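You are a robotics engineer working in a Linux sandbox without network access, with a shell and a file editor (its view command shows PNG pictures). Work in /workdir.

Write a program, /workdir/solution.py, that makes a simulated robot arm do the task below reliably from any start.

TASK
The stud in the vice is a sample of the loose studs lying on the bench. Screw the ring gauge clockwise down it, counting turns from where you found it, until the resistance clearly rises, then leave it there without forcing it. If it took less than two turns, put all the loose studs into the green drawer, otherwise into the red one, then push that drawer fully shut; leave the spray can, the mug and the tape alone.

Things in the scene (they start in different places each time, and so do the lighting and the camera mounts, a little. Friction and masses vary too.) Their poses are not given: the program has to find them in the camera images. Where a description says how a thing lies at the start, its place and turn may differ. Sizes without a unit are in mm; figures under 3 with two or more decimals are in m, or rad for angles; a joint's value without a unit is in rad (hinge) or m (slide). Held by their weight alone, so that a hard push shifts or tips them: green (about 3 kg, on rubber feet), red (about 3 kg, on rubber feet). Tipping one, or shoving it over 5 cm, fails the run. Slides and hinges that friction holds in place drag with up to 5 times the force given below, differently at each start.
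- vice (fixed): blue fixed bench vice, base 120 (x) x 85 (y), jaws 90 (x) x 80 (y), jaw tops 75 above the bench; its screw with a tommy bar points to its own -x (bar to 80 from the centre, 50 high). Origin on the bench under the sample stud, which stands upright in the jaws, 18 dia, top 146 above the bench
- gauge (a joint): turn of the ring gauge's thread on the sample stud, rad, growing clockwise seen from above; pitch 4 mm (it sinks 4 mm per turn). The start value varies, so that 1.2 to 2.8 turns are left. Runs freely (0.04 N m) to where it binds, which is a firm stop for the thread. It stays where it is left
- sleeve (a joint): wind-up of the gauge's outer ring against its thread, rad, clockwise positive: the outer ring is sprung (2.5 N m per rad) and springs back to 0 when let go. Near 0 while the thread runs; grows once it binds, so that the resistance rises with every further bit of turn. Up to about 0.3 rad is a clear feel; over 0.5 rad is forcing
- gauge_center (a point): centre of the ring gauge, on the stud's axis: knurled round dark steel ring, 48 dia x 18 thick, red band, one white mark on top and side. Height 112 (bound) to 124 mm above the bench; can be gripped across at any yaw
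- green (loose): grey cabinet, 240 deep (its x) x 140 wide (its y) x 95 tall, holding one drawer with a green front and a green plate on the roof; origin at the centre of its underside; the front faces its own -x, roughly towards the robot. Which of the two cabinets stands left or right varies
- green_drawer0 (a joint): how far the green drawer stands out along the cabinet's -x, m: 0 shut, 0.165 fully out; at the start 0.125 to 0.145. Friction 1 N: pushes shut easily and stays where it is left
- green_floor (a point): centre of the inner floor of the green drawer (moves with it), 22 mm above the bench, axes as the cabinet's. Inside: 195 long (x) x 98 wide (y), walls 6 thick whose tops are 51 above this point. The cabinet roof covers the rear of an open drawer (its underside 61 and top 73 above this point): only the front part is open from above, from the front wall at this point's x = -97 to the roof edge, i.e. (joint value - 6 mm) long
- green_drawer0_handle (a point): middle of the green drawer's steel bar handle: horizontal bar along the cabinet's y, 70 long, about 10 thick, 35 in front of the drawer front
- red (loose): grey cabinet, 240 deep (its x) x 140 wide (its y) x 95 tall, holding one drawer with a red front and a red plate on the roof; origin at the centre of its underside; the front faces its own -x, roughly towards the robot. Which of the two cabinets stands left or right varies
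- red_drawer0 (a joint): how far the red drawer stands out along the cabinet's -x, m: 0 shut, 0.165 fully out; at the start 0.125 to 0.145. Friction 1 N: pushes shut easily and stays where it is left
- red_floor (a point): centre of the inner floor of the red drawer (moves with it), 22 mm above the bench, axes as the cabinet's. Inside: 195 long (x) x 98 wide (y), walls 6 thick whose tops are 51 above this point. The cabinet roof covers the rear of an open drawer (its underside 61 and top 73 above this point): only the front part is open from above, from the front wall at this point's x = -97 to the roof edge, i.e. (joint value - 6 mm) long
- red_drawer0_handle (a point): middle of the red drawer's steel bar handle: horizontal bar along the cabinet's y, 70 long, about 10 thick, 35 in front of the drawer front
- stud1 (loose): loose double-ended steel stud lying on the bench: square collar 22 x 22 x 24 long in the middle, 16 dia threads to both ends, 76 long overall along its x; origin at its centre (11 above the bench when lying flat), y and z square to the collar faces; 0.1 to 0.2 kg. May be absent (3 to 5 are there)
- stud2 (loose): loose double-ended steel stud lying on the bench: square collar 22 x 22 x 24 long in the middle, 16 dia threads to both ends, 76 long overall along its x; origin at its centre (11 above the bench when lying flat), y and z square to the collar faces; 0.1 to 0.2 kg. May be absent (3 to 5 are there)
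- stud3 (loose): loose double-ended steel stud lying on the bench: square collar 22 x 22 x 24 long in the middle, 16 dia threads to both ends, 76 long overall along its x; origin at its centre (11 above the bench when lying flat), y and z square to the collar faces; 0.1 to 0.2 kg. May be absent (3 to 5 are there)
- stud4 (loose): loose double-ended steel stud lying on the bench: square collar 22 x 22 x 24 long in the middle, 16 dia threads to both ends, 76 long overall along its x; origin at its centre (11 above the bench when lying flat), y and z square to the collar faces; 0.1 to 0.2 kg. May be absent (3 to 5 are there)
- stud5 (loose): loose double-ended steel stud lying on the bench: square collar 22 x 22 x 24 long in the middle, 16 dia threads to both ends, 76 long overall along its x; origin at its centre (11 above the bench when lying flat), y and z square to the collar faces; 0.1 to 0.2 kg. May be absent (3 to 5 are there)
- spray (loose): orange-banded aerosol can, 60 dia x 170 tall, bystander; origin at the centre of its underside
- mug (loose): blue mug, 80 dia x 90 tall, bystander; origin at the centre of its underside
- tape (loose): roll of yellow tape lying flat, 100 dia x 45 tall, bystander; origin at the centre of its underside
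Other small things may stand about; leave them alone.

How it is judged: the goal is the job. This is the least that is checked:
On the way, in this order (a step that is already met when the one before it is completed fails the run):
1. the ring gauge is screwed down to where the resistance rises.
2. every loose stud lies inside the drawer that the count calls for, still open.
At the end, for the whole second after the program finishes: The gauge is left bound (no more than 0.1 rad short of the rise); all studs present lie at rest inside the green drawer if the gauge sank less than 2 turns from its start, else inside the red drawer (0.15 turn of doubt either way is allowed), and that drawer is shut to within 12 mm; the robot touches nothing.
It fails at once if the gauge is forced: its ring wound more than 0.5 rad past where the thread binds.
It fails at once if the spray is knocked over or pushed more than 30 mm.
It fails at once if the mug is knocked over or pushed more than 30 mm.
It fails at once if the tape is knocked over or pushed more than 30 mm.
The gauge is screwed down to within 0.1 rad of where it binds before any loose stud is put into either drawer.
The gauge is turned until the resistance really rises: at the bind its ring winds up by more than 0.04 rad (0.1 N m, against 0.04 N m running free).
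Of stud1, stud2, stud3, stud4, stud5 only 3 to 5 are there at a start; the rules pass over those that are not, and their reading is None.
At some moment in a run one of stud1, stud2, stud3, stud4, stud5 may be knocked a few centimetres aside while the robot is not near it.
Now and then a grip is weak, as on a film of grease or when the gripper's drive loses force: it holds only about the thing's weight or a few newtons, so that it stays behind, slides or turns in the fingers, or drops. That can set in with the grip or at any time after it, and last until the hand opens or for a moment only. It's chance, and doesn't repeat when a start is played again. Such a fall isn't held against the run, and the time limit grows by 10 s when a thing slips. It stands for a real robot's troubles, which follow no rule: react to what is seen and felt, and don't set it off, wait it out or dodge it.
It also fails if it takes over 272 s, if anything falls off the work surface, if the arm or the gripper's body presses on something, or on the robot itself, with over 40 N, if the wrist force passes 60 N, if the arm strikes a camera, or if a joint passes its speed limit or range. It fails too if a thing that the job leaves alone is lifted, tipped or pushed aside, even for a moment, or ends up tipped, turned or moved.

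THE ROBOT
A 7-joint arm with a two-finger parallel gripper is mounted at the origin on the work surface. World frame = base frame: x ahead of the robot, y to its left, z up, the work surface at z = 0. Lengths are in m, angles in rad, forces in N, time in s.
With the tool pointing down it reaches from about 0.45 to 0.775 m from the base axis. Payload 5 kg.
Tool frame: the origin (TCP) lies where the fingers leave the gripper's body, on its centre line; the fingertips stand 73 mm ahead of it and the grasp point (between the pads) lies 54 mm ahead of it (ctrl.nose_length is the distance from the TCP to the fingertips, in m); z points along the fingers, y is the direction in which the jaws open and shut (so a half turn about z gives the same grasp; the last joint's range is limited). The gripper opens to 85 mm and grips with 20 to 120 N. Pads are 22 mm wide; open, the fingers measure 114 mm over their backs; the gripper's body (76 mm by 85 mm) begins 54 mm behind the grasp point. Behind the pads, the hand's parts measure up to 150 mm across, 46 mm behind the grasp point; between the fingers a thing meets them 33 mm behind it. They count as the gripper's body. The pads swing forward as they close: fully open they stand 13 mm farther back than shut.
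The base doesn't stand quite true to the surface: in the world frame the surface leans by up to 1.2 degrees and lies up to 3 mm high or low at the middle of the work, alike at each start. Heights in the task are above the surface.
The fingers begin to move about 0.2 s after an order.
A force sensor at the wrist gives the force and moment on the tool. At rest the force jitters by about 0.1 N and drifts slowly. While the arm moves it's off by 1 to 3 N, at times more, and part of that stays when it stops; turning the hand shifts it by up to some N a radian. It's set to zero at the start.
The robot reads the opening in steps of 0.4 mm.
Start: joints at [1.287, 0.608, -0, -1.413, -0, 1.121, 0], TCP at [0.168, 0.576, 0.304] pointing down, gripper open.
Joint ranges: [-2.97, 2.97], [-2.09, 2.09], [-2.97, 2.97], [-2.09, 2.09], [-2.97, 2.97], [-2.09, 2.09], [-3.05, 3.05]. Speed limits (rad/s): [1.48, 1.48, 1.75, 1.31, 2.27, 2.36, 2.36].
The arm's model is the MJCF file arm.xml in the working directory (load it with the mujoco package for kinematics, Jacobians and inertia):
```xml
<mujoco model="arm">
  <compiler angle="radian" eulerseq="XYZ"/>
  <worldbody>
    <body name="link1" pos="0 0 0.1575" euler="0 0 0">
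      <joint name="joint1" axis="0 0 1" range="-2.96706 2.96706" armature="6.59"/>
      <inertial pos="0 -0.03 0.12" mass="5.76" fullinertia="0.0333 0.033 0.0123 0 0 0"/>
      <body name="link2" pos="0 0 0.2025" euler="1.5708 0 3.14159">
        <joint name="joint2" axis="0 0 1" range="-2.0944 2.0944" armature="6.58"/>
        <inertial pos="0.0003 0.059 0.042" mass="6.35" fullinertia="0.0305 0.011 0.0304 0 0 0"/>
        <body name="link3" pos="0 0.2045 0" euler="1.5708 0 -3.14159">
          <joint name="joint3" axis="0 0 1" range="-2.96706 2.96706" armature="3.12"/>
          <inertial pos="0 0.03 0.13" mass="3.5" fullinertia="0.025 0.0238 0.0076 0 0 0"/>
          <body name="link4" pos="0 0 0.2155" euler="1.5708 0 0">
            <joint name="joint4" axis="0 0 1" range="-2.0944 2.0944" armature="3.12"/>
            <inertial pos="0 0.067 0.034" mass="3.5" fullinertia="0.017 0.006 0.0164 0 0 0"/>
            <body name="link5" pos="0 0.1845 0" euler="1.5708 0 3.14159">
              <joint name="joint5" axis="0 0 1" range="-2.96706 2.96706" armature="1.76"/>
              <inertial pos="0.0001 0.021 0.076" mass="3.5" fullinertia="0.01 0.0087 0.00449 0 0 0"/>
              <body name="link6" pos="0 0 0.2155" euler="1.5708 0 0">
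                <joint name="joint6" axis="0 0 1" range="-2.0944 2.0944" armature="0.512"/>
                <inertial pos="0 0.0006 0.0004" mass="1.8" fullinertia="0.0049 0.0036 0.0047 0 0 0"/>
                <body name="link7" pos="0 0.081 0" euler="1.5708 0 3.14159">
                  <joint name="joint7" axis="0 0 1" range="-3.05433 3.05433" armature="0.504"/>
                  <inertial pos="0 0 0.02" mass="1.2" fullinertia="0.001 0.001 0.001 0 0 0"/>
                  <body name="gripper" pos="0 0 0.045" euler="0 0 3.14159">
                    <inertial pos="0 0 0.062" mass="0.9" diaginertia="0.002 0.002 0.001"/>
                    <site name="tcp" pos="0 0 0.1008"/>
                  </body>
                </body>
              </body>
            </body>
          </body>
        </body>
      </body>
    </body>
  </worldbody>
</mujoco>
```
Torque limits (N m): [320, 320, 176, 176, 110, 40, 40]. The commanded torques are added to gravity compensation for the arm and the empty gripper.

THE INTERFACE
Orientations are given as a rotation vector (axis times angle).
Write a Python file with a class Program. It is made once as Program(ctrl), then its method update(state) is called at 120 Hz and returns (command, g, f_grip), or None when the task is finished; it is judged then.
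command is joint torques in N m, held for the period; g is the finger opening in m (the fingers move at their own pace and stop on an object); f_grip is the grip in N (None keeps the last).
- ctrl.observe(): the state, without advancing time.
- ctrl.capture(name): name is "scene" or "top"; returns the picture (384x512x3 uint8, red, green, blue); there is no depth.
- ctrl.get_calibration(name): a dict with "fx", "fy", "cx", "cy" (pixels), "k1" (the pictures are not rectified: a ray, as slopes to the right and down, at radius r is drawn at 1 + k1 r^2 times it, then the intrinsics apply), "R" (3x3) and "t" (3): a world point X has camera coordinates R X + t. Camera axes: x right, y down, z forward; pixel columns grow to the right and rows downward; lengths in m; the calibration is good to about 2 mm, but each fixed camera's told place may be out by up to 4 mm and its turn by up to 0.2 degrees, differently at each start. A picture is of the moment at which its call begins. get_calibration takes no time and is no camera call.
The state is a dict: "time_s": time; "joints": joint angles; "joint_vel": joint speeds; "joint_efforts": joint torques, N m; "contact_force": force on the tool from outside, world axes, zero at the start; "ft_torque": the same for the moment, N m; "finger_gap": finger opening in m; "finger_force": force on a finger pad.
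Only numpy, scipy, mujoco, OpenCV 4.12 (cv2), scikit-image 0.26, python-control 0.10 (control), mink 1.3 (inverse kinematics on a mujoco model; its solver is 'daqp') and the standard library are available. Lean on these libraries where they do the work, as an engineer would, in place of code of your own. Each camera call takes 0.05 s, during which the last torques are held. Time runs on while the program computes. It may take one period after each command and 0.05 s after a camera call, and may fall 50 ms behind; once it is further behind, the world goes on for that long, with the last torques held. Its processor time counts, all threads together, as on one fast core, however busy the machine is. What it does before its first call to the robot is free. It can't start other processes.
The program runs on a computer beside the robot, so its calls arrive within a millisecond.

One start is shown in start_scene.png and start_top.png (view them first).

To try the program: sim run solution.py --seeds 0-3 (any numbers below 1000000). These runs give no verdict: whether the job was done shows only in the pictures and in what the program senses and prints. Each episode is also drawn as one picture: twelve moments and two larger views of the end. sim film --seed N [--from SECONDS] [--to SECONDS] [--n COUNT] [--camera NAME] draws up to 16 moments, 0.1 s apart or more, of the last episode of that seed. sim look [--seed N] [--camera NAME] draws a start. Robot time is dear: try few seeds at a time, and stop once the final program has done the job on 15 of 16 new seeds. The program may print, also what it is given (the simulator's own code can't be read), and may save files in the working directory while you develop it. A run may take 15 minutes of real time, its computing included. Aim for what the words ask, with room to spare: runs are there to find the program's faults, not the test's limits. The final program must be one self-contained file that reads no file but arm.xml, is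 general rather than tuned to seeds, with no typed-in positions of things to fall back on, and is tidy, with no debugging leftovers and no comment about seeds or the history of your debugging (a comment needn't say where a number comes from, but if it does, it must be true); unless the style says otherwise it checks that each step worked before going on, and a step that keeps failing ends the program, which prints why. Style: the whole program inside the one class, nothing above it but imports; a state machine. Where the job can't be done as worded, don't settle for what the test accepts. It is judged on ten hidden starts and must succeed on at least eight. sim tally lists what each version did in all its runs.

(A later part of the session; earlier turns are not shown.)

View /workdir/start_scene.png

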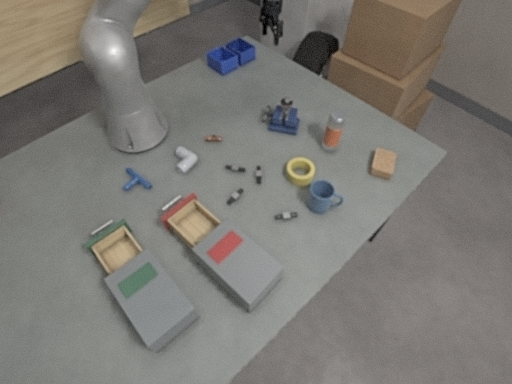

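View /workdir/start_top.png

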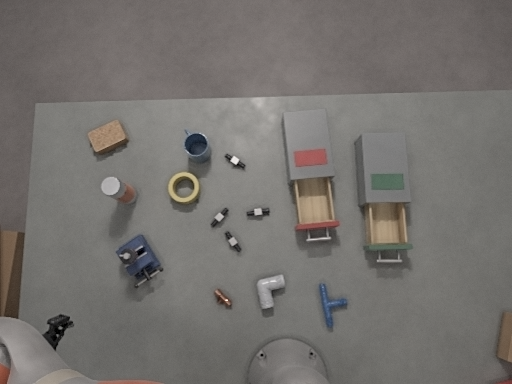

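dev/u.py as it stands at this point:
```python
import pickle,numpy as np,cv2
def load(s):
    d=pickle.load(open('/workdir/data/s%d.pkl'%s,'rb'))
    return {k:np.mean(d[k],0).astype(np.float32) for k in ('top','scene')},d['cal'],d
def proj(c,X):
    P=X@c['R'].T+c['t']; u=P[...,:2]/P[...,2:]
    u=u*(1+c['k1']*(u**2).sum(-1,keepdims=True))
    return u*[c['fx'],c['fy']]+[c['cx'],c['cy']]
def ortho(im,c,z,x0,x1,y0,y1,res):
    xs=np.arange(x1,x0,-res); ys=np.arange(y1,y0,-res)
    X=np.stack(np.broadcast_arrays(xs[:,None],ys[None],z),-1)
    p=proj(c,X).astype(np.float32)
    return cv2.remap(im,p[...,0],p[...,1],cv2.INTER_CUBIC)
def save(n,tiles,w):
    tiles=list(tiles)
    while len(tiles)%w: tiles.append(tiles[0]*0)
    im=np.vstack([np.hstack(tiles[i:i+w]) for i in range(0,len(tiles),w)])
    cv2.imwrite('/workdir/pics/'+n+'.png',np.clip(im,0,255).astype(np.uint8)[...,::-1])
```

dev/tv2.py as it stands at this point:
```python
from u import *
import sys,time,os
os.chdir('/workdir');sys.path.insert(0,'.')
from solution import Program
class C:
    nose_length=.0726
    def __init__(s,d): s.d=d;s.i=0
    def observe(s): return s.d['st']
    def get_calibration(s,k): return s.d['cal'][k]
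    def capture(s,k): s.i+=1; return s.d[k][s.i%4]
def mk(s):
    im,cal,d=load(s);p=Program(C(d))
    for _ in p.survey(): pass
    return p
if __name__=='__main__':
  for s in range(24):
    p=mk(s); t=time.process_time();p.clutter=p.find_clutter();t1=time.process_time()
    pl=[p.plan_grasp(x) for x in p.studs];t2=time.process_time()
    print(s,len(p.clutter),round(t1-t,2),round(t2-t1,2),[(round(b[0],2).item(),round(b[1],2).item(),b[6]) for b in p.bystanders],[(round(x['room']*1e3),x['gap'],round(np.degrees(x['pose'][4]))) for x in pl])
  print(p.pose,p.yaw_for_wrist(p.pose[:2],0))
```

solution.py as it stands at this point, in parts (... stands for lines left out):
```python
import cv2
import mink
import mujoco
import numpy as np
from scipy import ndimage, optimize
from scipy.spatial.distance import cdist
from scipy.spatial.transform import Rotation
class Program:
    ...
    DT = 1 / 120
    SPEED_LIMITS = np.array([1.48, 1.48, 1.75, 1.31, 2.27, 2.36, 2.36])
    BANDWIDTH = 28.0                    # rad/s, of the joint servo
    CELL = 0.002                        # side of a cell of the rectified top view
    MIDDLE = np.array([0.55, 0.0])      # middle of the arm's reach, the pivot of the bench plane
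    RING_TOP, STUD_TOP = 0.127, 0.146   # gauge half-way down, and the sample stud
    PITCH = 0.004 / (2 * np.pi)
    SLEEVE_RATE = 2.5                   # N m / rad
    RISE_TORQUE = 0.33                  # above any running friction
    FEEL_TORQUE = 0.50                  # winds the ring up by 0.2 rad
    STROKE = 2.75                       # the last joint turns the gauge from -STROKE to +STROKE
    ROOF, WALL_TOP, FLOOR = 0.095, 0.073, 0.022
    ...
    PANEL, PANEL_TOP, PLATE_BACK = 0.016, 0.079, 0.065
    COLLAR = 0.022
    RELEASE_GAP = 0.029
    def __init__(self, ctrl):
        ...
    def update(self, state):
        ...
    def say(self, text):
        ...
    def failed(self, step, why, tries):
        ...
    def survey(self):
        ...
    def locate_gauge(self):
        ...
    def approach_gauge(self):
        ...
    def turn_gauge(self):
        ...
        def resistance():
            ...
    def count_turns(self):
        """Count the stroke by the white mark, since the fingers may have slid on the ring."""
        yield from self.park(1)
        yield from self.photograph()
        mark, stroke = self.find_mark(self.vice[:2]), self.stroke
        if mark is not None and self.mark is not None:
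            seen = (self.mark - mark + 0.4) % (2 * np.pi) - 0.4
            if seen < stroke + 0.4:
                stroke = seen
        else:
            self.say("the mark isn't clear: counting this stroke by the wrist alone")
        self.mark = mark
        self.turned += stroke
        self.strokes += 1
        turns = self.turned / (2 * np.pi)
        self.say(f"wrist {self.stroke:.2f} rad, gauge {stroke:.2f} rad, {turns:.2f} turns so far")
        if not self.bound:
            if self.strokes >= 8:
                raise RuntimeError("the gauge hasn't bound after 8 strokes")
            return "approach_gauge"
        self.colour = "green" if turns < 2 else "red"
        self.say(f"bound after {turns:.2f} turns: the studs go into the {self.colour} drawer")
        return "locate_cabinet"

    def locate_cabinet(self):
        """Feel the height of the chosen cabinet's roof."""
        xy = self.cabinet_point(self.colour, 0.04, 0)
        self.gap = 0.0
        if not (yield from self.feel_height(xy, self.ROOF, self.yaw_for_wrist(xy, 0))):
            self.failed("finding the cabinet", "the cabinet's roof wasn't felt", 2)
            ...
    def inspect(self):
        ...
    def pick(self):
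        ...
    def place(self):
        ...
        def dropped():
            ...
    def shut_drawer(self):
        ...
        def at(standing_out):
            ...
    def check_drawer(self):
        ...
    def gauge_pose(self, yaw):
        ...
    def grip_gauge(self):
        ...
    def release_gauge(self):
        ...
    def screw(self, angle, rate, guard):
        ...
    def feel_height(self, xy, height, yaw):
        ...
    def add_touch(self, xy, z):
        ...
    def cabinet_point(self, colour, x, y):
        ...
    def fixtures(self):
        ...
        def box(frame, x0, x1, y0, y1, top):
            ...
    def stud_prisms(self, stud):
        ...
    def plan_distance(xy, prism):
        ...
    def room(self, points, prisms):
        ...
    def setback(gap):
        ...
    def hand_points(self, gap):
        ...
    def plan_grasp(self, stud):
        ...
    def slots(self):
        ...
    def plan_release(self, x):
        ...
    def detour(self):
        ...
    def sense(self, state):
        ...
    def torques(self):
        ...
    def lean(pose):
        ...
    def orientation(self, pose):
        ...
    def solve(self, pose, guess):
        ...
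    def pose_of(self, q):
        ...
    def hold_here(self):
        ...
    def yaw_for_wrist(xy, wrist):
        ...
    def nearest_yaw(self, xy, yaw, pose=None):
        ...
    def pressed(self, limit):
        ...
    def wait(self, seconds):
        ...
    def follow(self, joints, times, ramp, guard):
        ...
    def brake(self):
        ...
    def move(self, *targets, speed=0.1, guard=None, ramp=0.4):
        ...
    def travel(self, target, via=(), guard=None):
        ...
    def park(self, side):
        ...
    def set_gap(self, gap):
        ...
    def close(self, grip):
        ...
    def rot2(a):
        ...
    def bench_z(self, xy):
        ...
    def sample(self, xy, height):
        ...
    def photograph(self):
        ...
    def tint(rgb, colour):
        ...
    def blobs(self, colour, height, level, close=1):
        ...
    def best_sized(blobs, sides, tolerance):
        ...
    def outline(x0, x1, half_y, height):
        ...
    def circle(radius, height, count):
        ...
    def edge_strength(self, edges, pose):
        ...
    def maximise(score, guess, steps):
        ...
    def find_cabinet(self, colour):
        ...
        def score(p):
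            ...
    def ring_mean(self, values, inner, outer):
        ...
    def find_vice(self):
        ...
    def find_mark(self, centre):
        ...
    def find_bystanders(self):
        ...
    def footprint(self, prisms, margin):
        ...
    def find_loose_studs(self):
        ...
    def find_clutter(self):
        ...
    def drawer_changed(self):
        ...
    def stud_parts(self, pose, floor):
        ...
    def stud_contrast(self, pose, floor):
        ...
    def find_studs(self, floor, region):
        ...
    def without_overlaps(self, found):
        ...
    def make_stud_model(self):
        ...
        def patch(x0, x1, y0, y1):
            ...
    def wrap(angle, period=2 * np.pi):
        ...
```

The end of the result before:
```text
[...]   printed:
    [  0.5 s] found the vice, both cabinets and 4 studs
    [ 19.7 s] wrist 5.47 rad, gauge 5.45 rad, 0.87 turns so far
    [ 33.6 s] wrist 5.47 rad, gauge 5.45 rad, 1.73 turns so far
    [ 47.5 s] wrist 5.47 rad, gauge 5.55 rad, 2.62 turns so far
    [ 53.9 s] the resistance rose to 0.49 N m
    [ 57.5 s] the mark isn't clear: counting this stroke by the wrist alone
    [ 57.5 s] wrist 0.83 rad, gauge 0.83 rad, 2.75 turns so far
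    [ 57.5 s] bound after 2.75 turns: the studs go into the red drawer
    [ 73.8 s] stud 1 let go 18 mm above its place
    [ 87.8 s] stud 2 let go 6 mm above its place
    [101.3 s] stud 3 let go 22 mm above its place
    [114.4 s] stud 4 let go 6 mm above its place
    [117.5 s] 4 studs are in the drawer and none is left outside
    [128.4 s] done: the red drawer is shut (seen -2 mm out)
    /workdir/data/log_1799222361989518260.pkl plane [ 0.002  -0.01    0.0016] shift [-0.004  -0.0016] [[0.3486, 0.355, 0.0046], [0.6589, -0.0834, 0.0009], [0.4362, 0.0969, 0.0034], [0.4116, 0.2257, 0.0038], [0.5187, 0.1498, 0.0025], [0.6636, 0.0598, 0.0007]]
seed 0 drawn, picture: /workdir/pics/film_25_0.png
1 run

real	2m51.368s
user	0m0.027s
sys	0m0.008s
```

```bash
cd /workdir/dev; python -c "import matplotlib" ; cat > pl.py <<'E'
import pickle,sys,glob,numpy as np,cv2
def ld(f=None): return pickle.load(open(f or sorted(glob.glob('/workdir/data/log_*'))[-1],'rb'))
def plot(L,rows,t0,t1,name='p'):
    t=L['time_s'];m=(t>=t0)&(t<=t1);W,H=1800,220;out=[]
    cols=[(0,0,255),(0,160,0),(255,0,0),(0,160,200),(200,0,200),(200,200,0),(0,0,0)]
    for lab,y in rows:
        y=np.array(y,float)[m].reshape(m.sum(),-1);im=np.full((H,W,3),255,np.uint8);lo,hi=y.min(),y.max()+1e-9
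        for s in np.arange(np.ceil(t0),t1,max(1,int((t1-t0)/20))):
            x=int((s-t0)/(t1-t0)*W);im[:,x]=220;cv2.putText(im,'%d'%s,(x,H-3),0,.4,(0,0,0))
        if lo<0<hi: im[int((hi)/(hi-lo)*(H-20))+10]=180
        for k in range(y.shape[1]): cv2.polylines(im,[np.c_[(t[m]-t0)/(t1-t0)*W,(hi-y[:,k])/(hi-lo)*(H-20)+10].astype(np.int32)],False,cols[k])
        cv2.putText(im,'%s [%.4g, %.4g]'%(lab,lo,hi),(5,15),0,.55,(0,0,0),2);im[-1]=0;out.append(im)
    cv2.imwrite('/workdir/pics/%s.png'%name,np.vstack(out))
def std(L,t0,t1,name='p'):
    plot(L,[('F',L['contact_force']),('Mz',L['ft_torque'][:,2]),('qerr',L['q_ref']-L['joints']),('gap',np.c_[L['finger_gap'],L['g']]),('ff',L['finger_force']),('tipz',L['tip'][:,2]),('I',L['I'])],t0,t1,name)
E
python - <<'E'
from pl import *
d=ld();L=d['L'];std(L,0,58);std(L,58,129,'q')
m=L['soft'];t=L['time_s']
for a,b in((8,17),(24,31),(38,45)):
    k=m&(t>a)&(t<b);print(L['tip'][k][::60].round(4))
E
```

View /workdir/pics/film_25_0.png

View /workdir/pics/p.png

View /workdir/pics/q.png

```text
[[0.3446 0.3519 0.1015]
 [0.3446 0.3519 0.1015]
 [0.3446 0.352  0.1018]
 [0.3446 0.352  0.1017]
 [0.3445 0.3522 0.1013]
 [0.3444 0.3523 0.101 ]
 [0.3443 0.3524 0.1006]
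 [0.3444 0.3524 0.1003]
 [0.3444 0.3524 0.0999]
 [0.3444 0.3523 0.0996]
 [0.3444 0.3523 0.0992]
 [0.3443 0.3523 0.0989]
 [0.3443 0.3523 0.0985]
 [0.3443 0.3523 0.0983]]
[[0.3446 0.352  0.1015]
 [0.3446 0.352  0.1018]
 [0.3445 0.3521 0.1015]
 [0.3444 0.3522 0.1011]
 [0.3443 0.3523 0.1008]
 [0.3443 0.3523 0.1004]
 [0.3444 0.3523 0.1001]
 [0.3444 0.3523 0.0997]
 [0.3444 0.3523 0.0994]
 [0.3444 0.3523 0.099 ]
 [0.3444 0.3523 0.0987]
 [0.3443 0.3523 0.0983]
 [0.3444 0.352  0.0981]]
[[0.3446 0.352  0.1019]
 [0.3446 0.352  0.1018]
 [0.3445 0.3521 0.1015]
 [0.3444 0.3522 0.1011]
 [0.3443 0.3522 0.1008]
 [0.3444 0.3523 0.1004]
 [0.3444 0.3523 0.1001]
 [0.3444 0.3523 0.0997]
 [0.3444 0.3522 0.0994]
 [0.3444 0.3522 0.099 ]
 [0.3443 0.3523 0.0987]
 [0.3444 0.3522 0.0983]
 [0.3446 0.3517 0.0979]]
```

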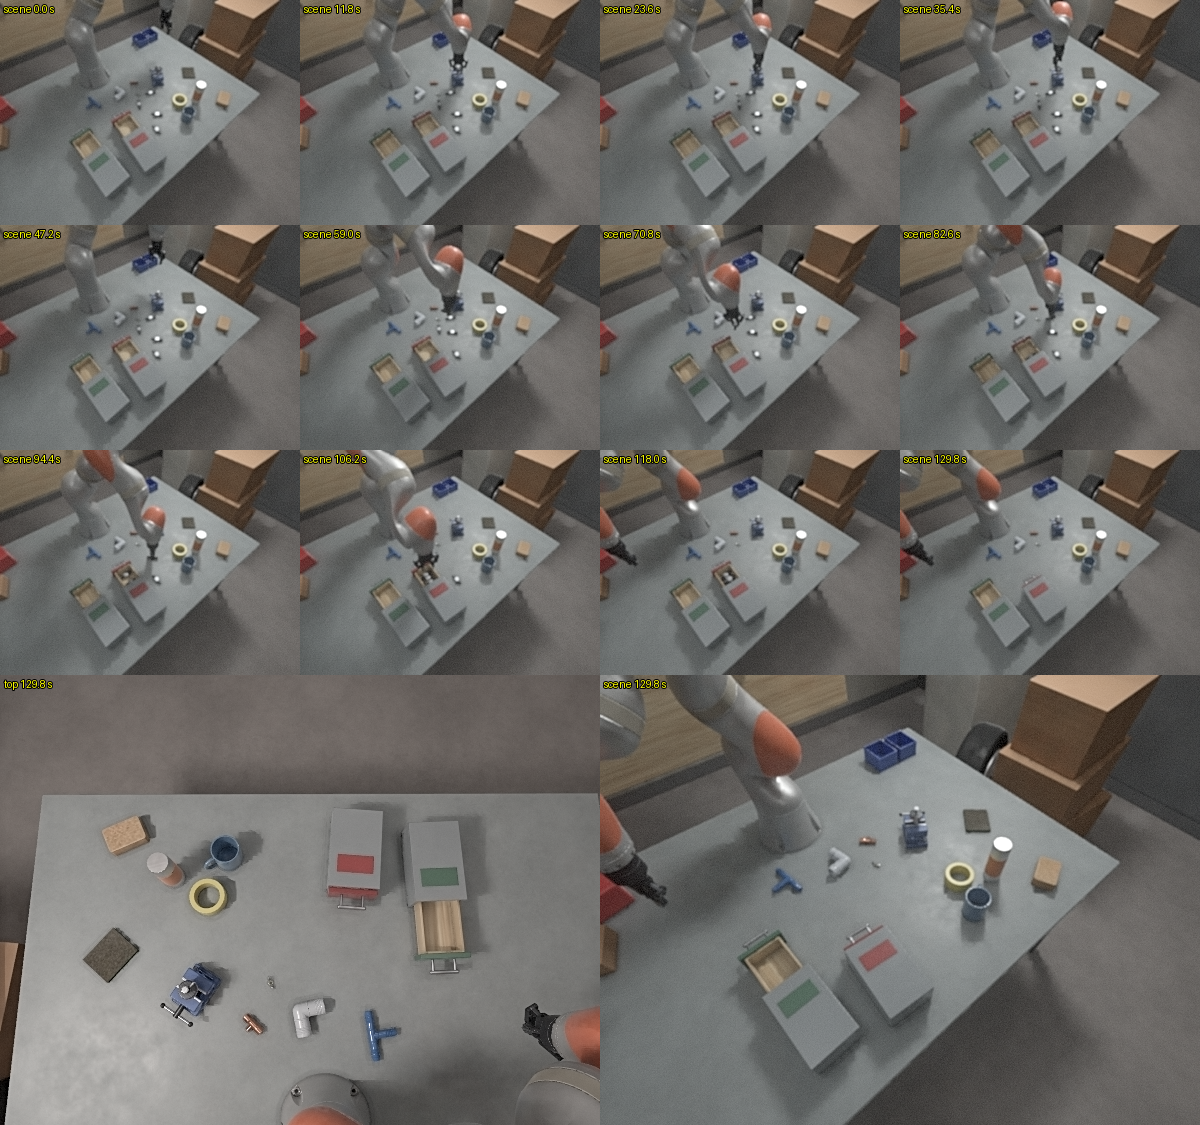

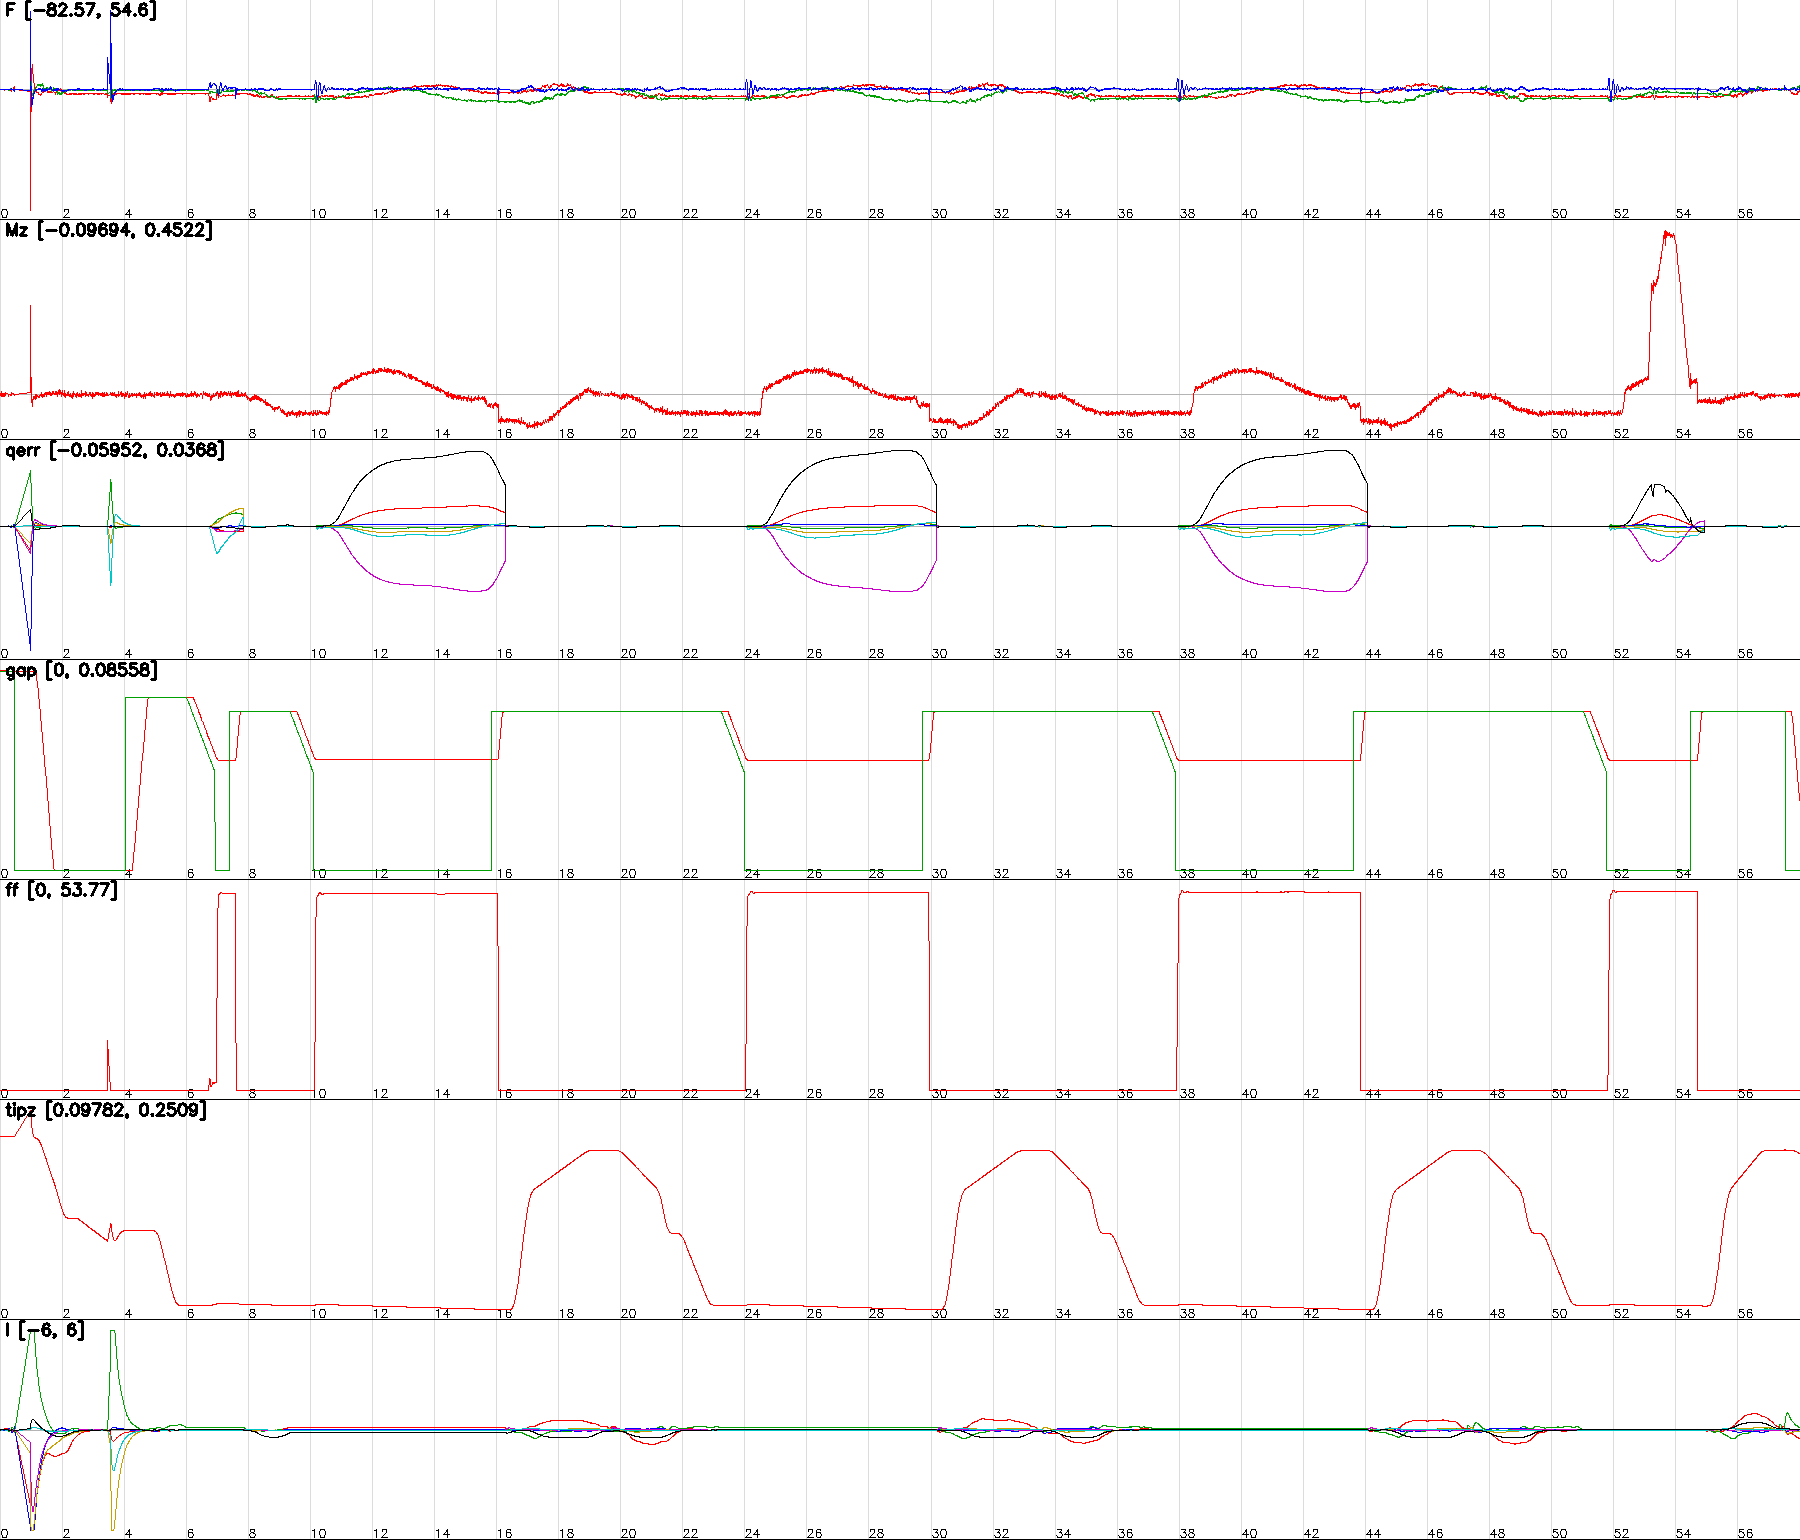

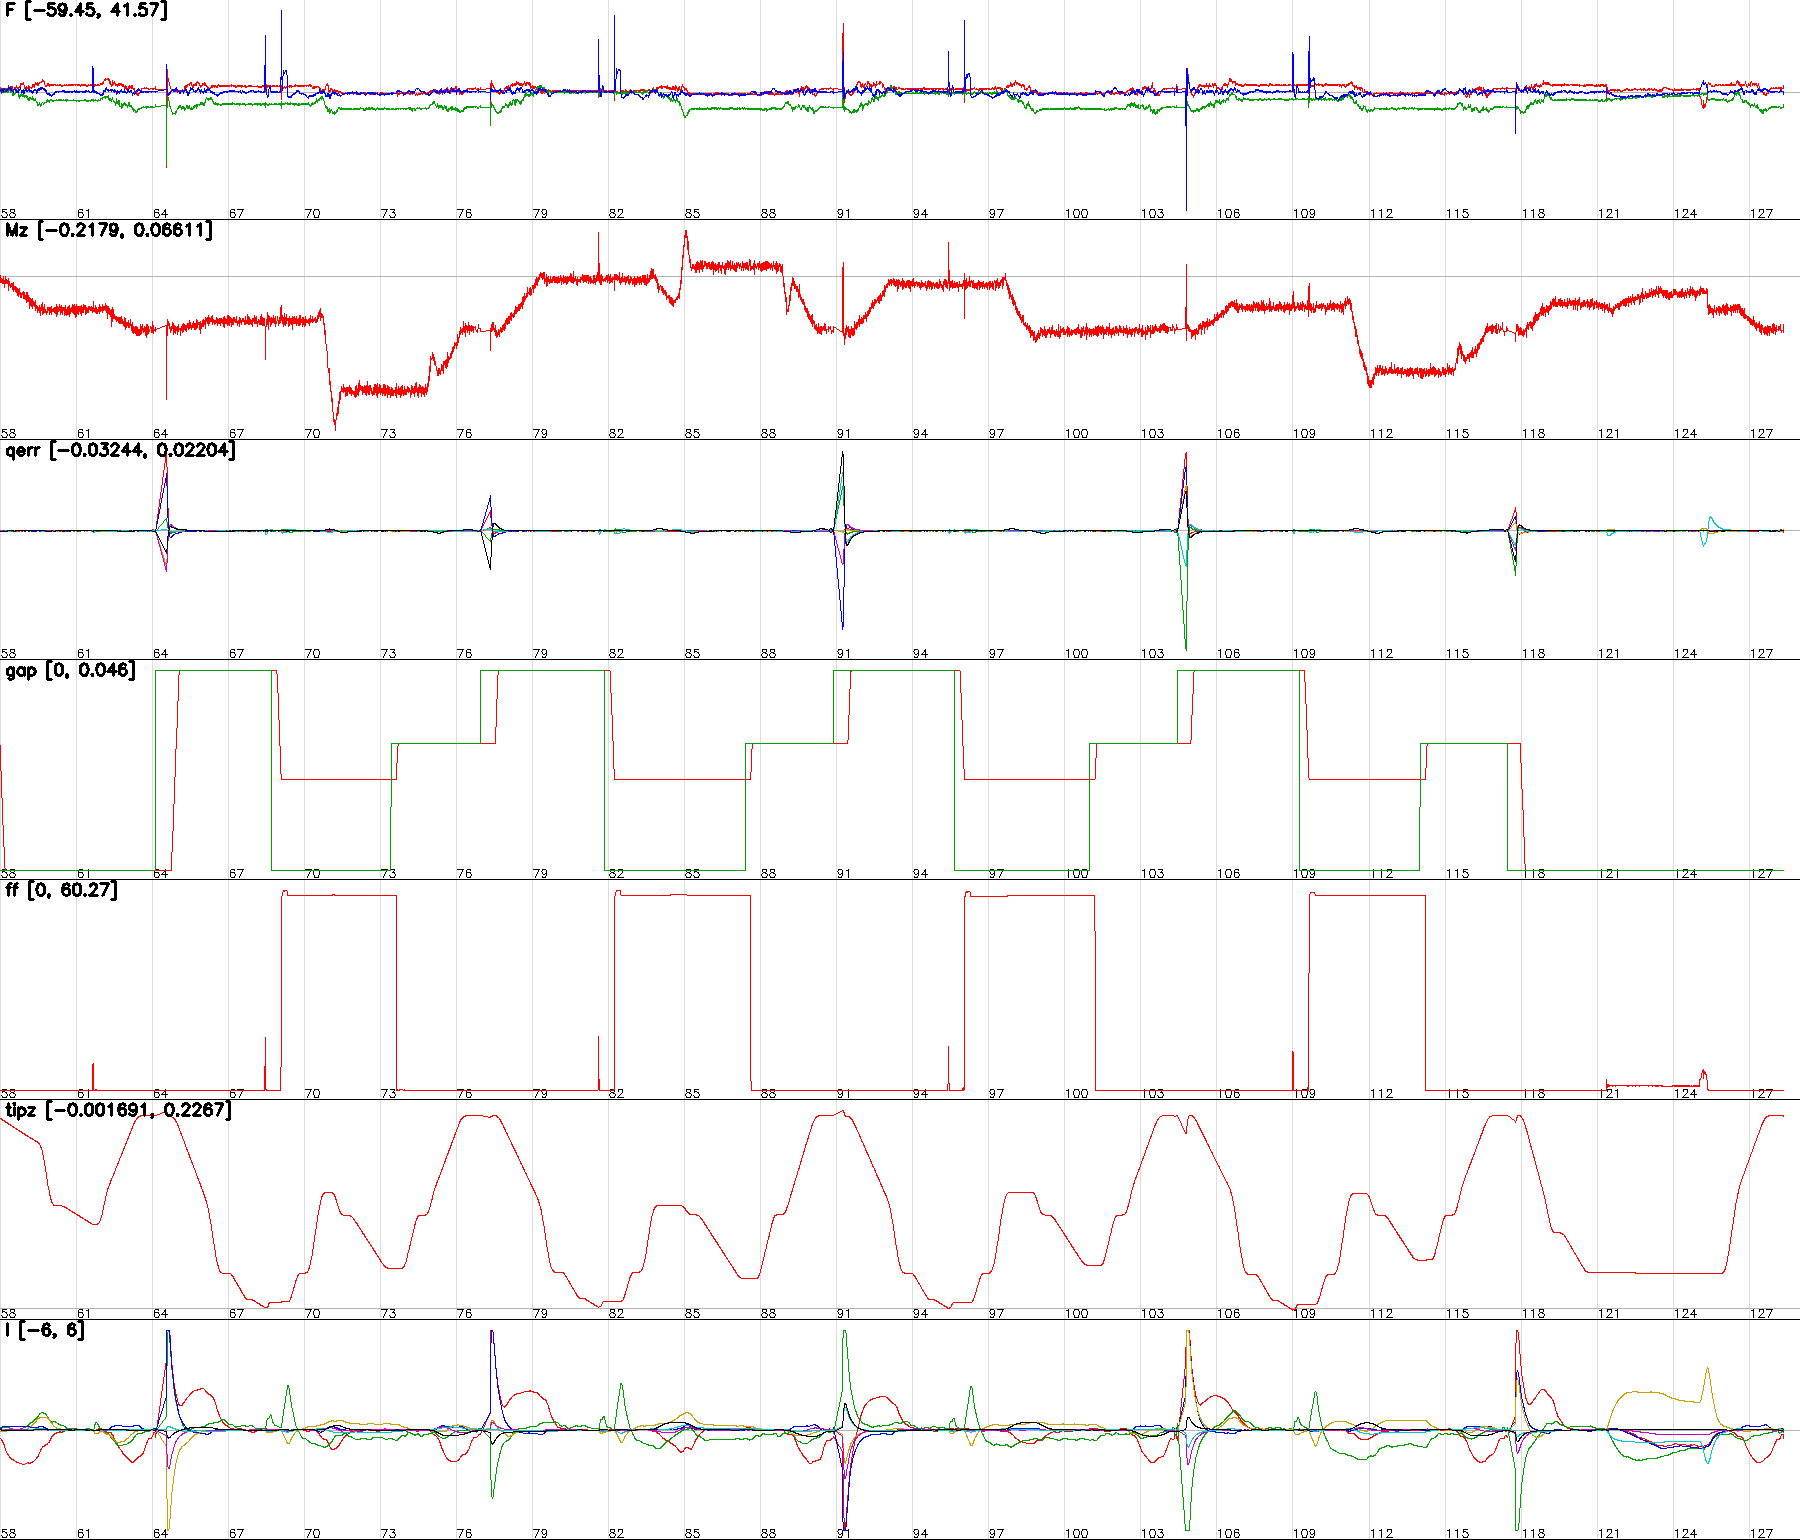

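```bash
cd /workdir/dev; cat > shots.py <<'E'
from pl import *
from u import *
def shots(d):
    T=[]
    for P in d['P']:
        im=P['im'].astype(np.float32)*130
        if P['t']<d['L']['time_s'][list(d['L']['name']).index('locate_cabinet')]:
            c=d['vice'][:2]-P['shift'];t=ortho(im,d['cal'],.13,c[0]-.05,c[0]+.05,c[1]-.05,c[1]+.05,.0004)[:250,:250]
        else:
            c=min(d['cab'].values(),key=lambda c:c[3])[:2]-P['shift']-[.07,0];t=ortho(im,d['cal'],.05,c[0]-.1,c[0]+.1,c[1]-.1,c[1]+.1,.0008)[:250,:250]
        cv2.putText(t,'%.0f'%P['t'],(3,15),0,.5,(255,255,0));T.append(t)
    return T
if __name__=='__main__':
    T=[]
    for f in sorted(glob.glob('/workdir/data/log_*'))[-int(sys.argv[1]):]:
        T+=shots(ld(f))
        while len(T)%7:T.append(T[0]*0)
    save('a',T,7)
E
python shots.py 1; python - <<'E'
from pl import *
d=ld();L=d['L'];std(L,67.5,71)
E
```

View /workdir/pics/a.png

View /workdir/pics/p.png

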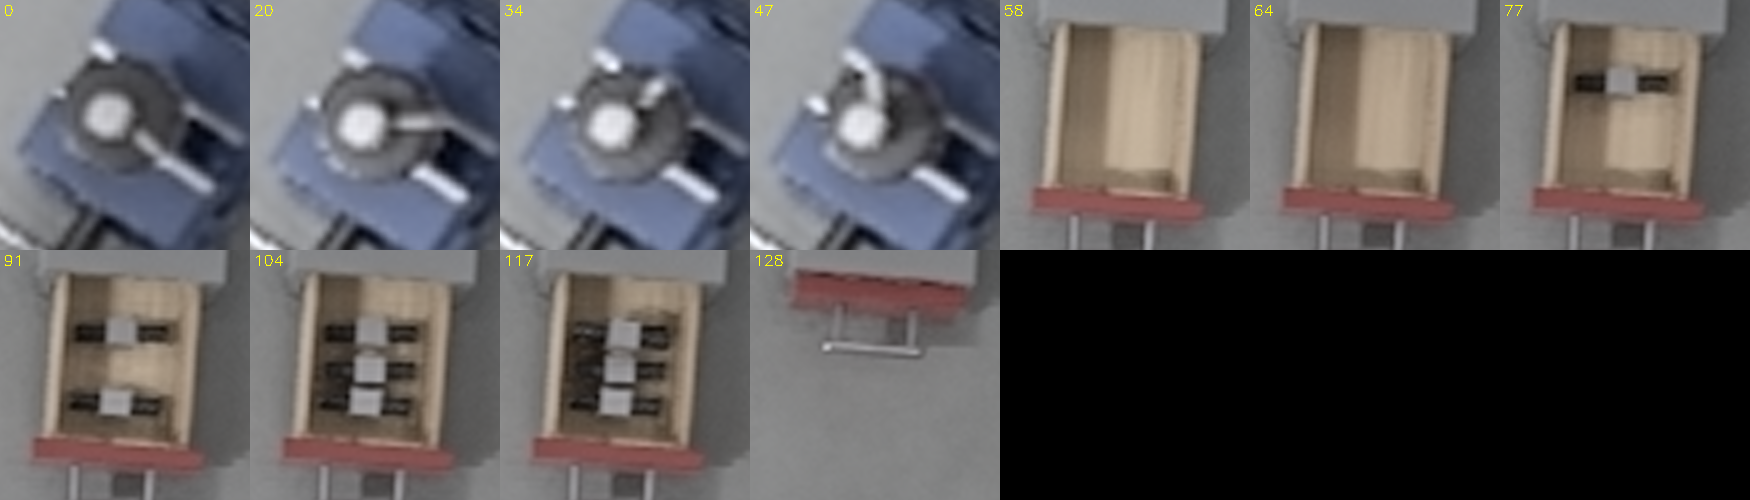

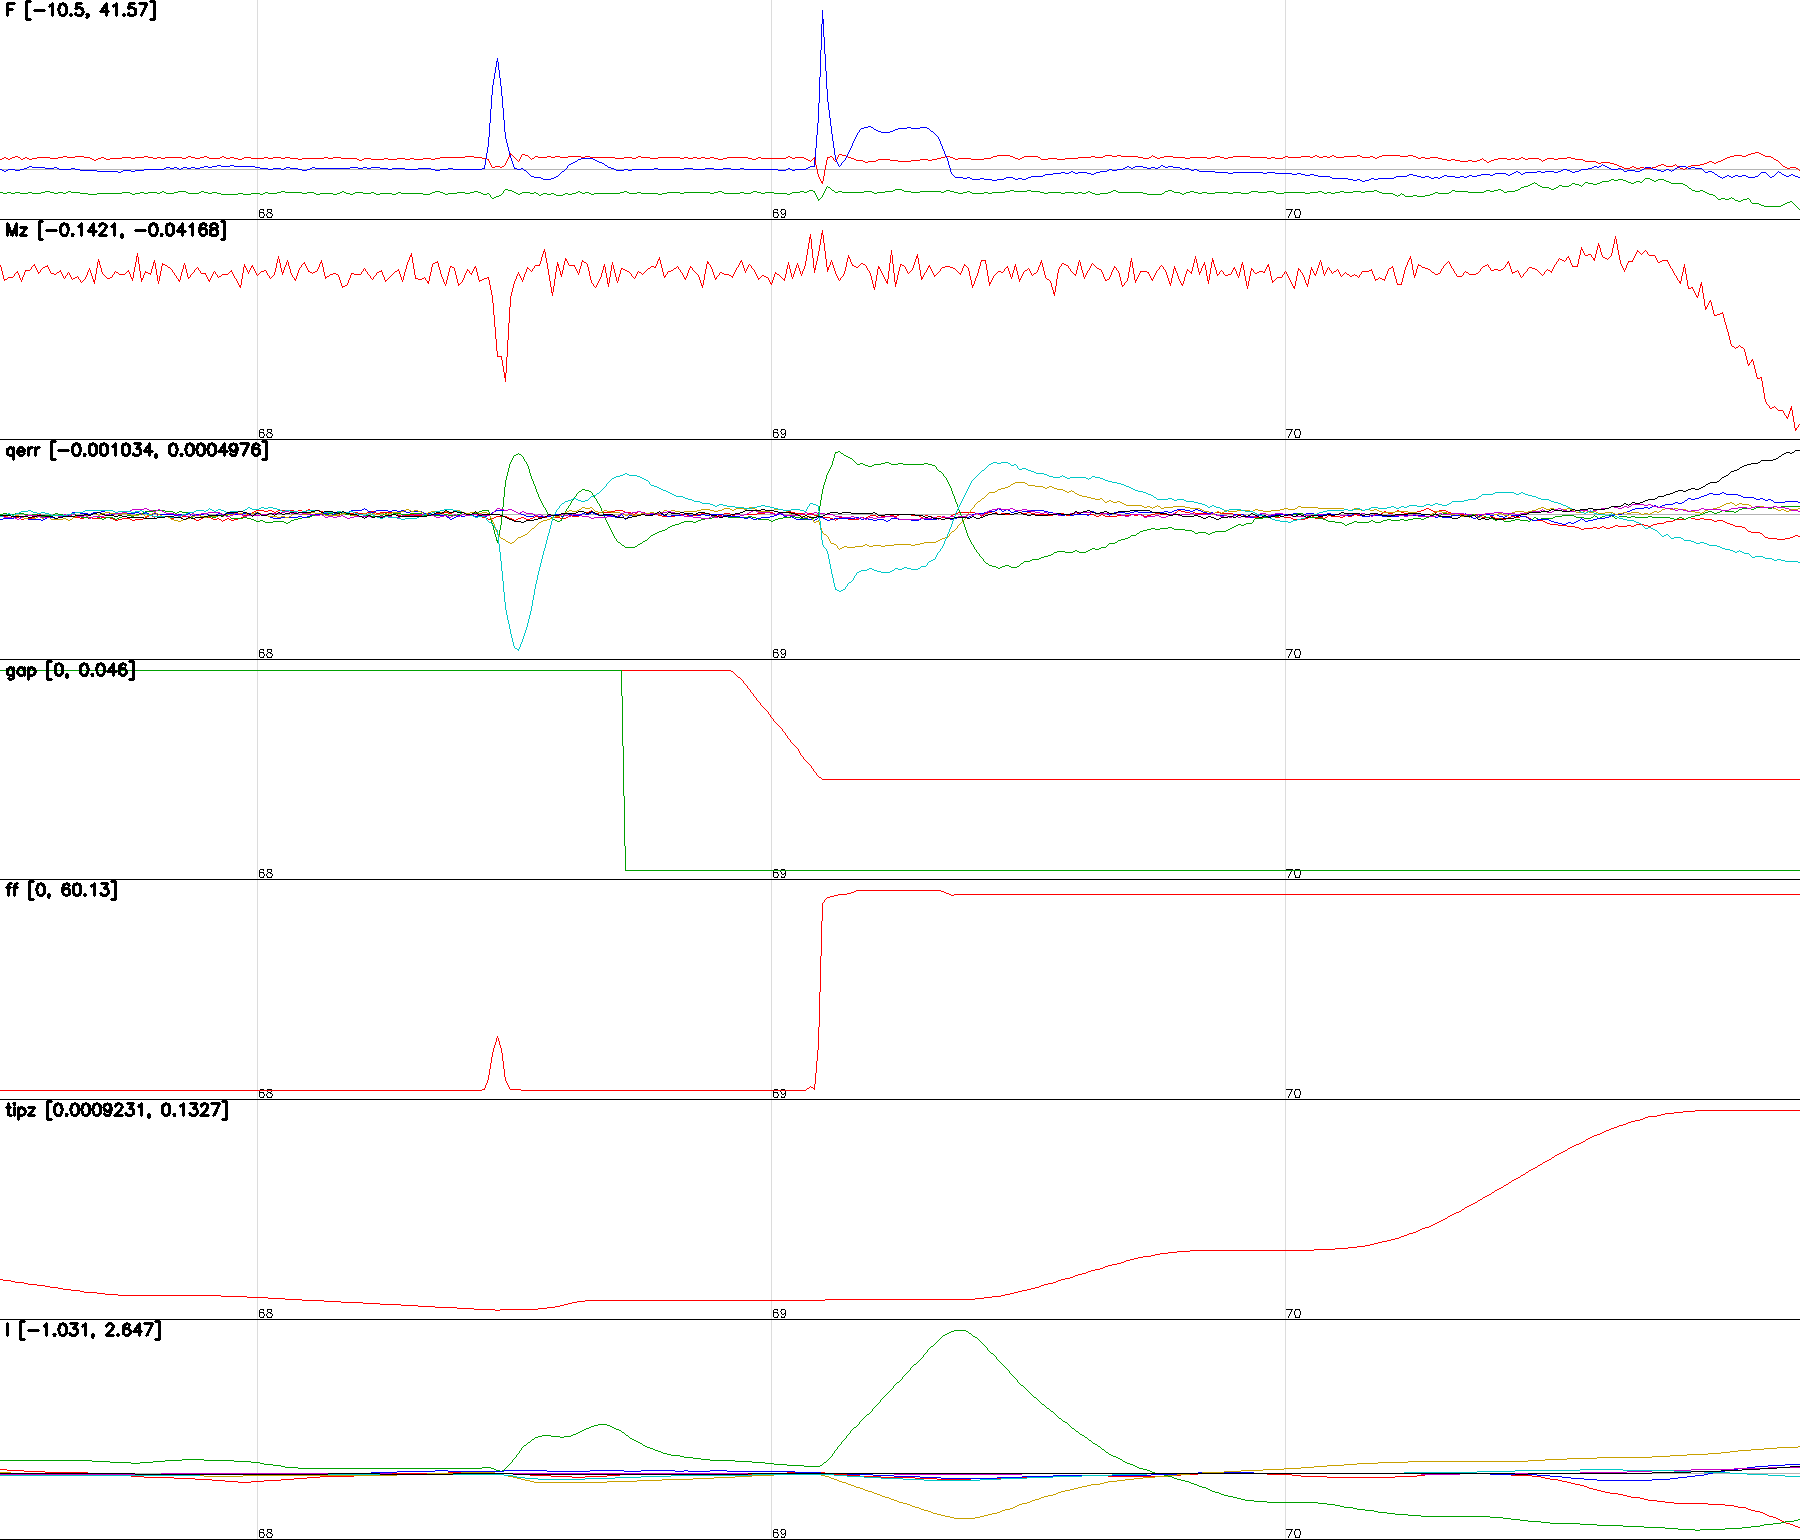

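```bash
cd /workdir/dev; python - <<'E'
from tv2 import *
from pl import ld
from scipy import ndimage
p=mk(0);d=ld();p.cal=d['cal'];T=[]
for P in d['P'][1:7]:
    p.image=P['im'].astype(np.float32);p.plane=P['plane'];p.shift=P['shift']
    a=np.radians(np.arange(0,360,1));rays=np.c_[np.cos(a),np.sin(a)]
    xy=d['vice'][:2]+np.arange(.005,.03,.00025)[:,None,None]*rays
    t=p.sample(xy,.127)*140;t[[44,60],::4]=[255,0,0];T.append(cv2.resize(t,None,fx=2,fy=2));print(p.find_mark(d['vice'][:2]))
save('a',T,2)
E
```

View /workdir/pics/a.png

```text
Traceback (most recent call last):
  File "<stdin>", line 2, in <module>
ModuleNotFoundError: No module named 'pl'
```

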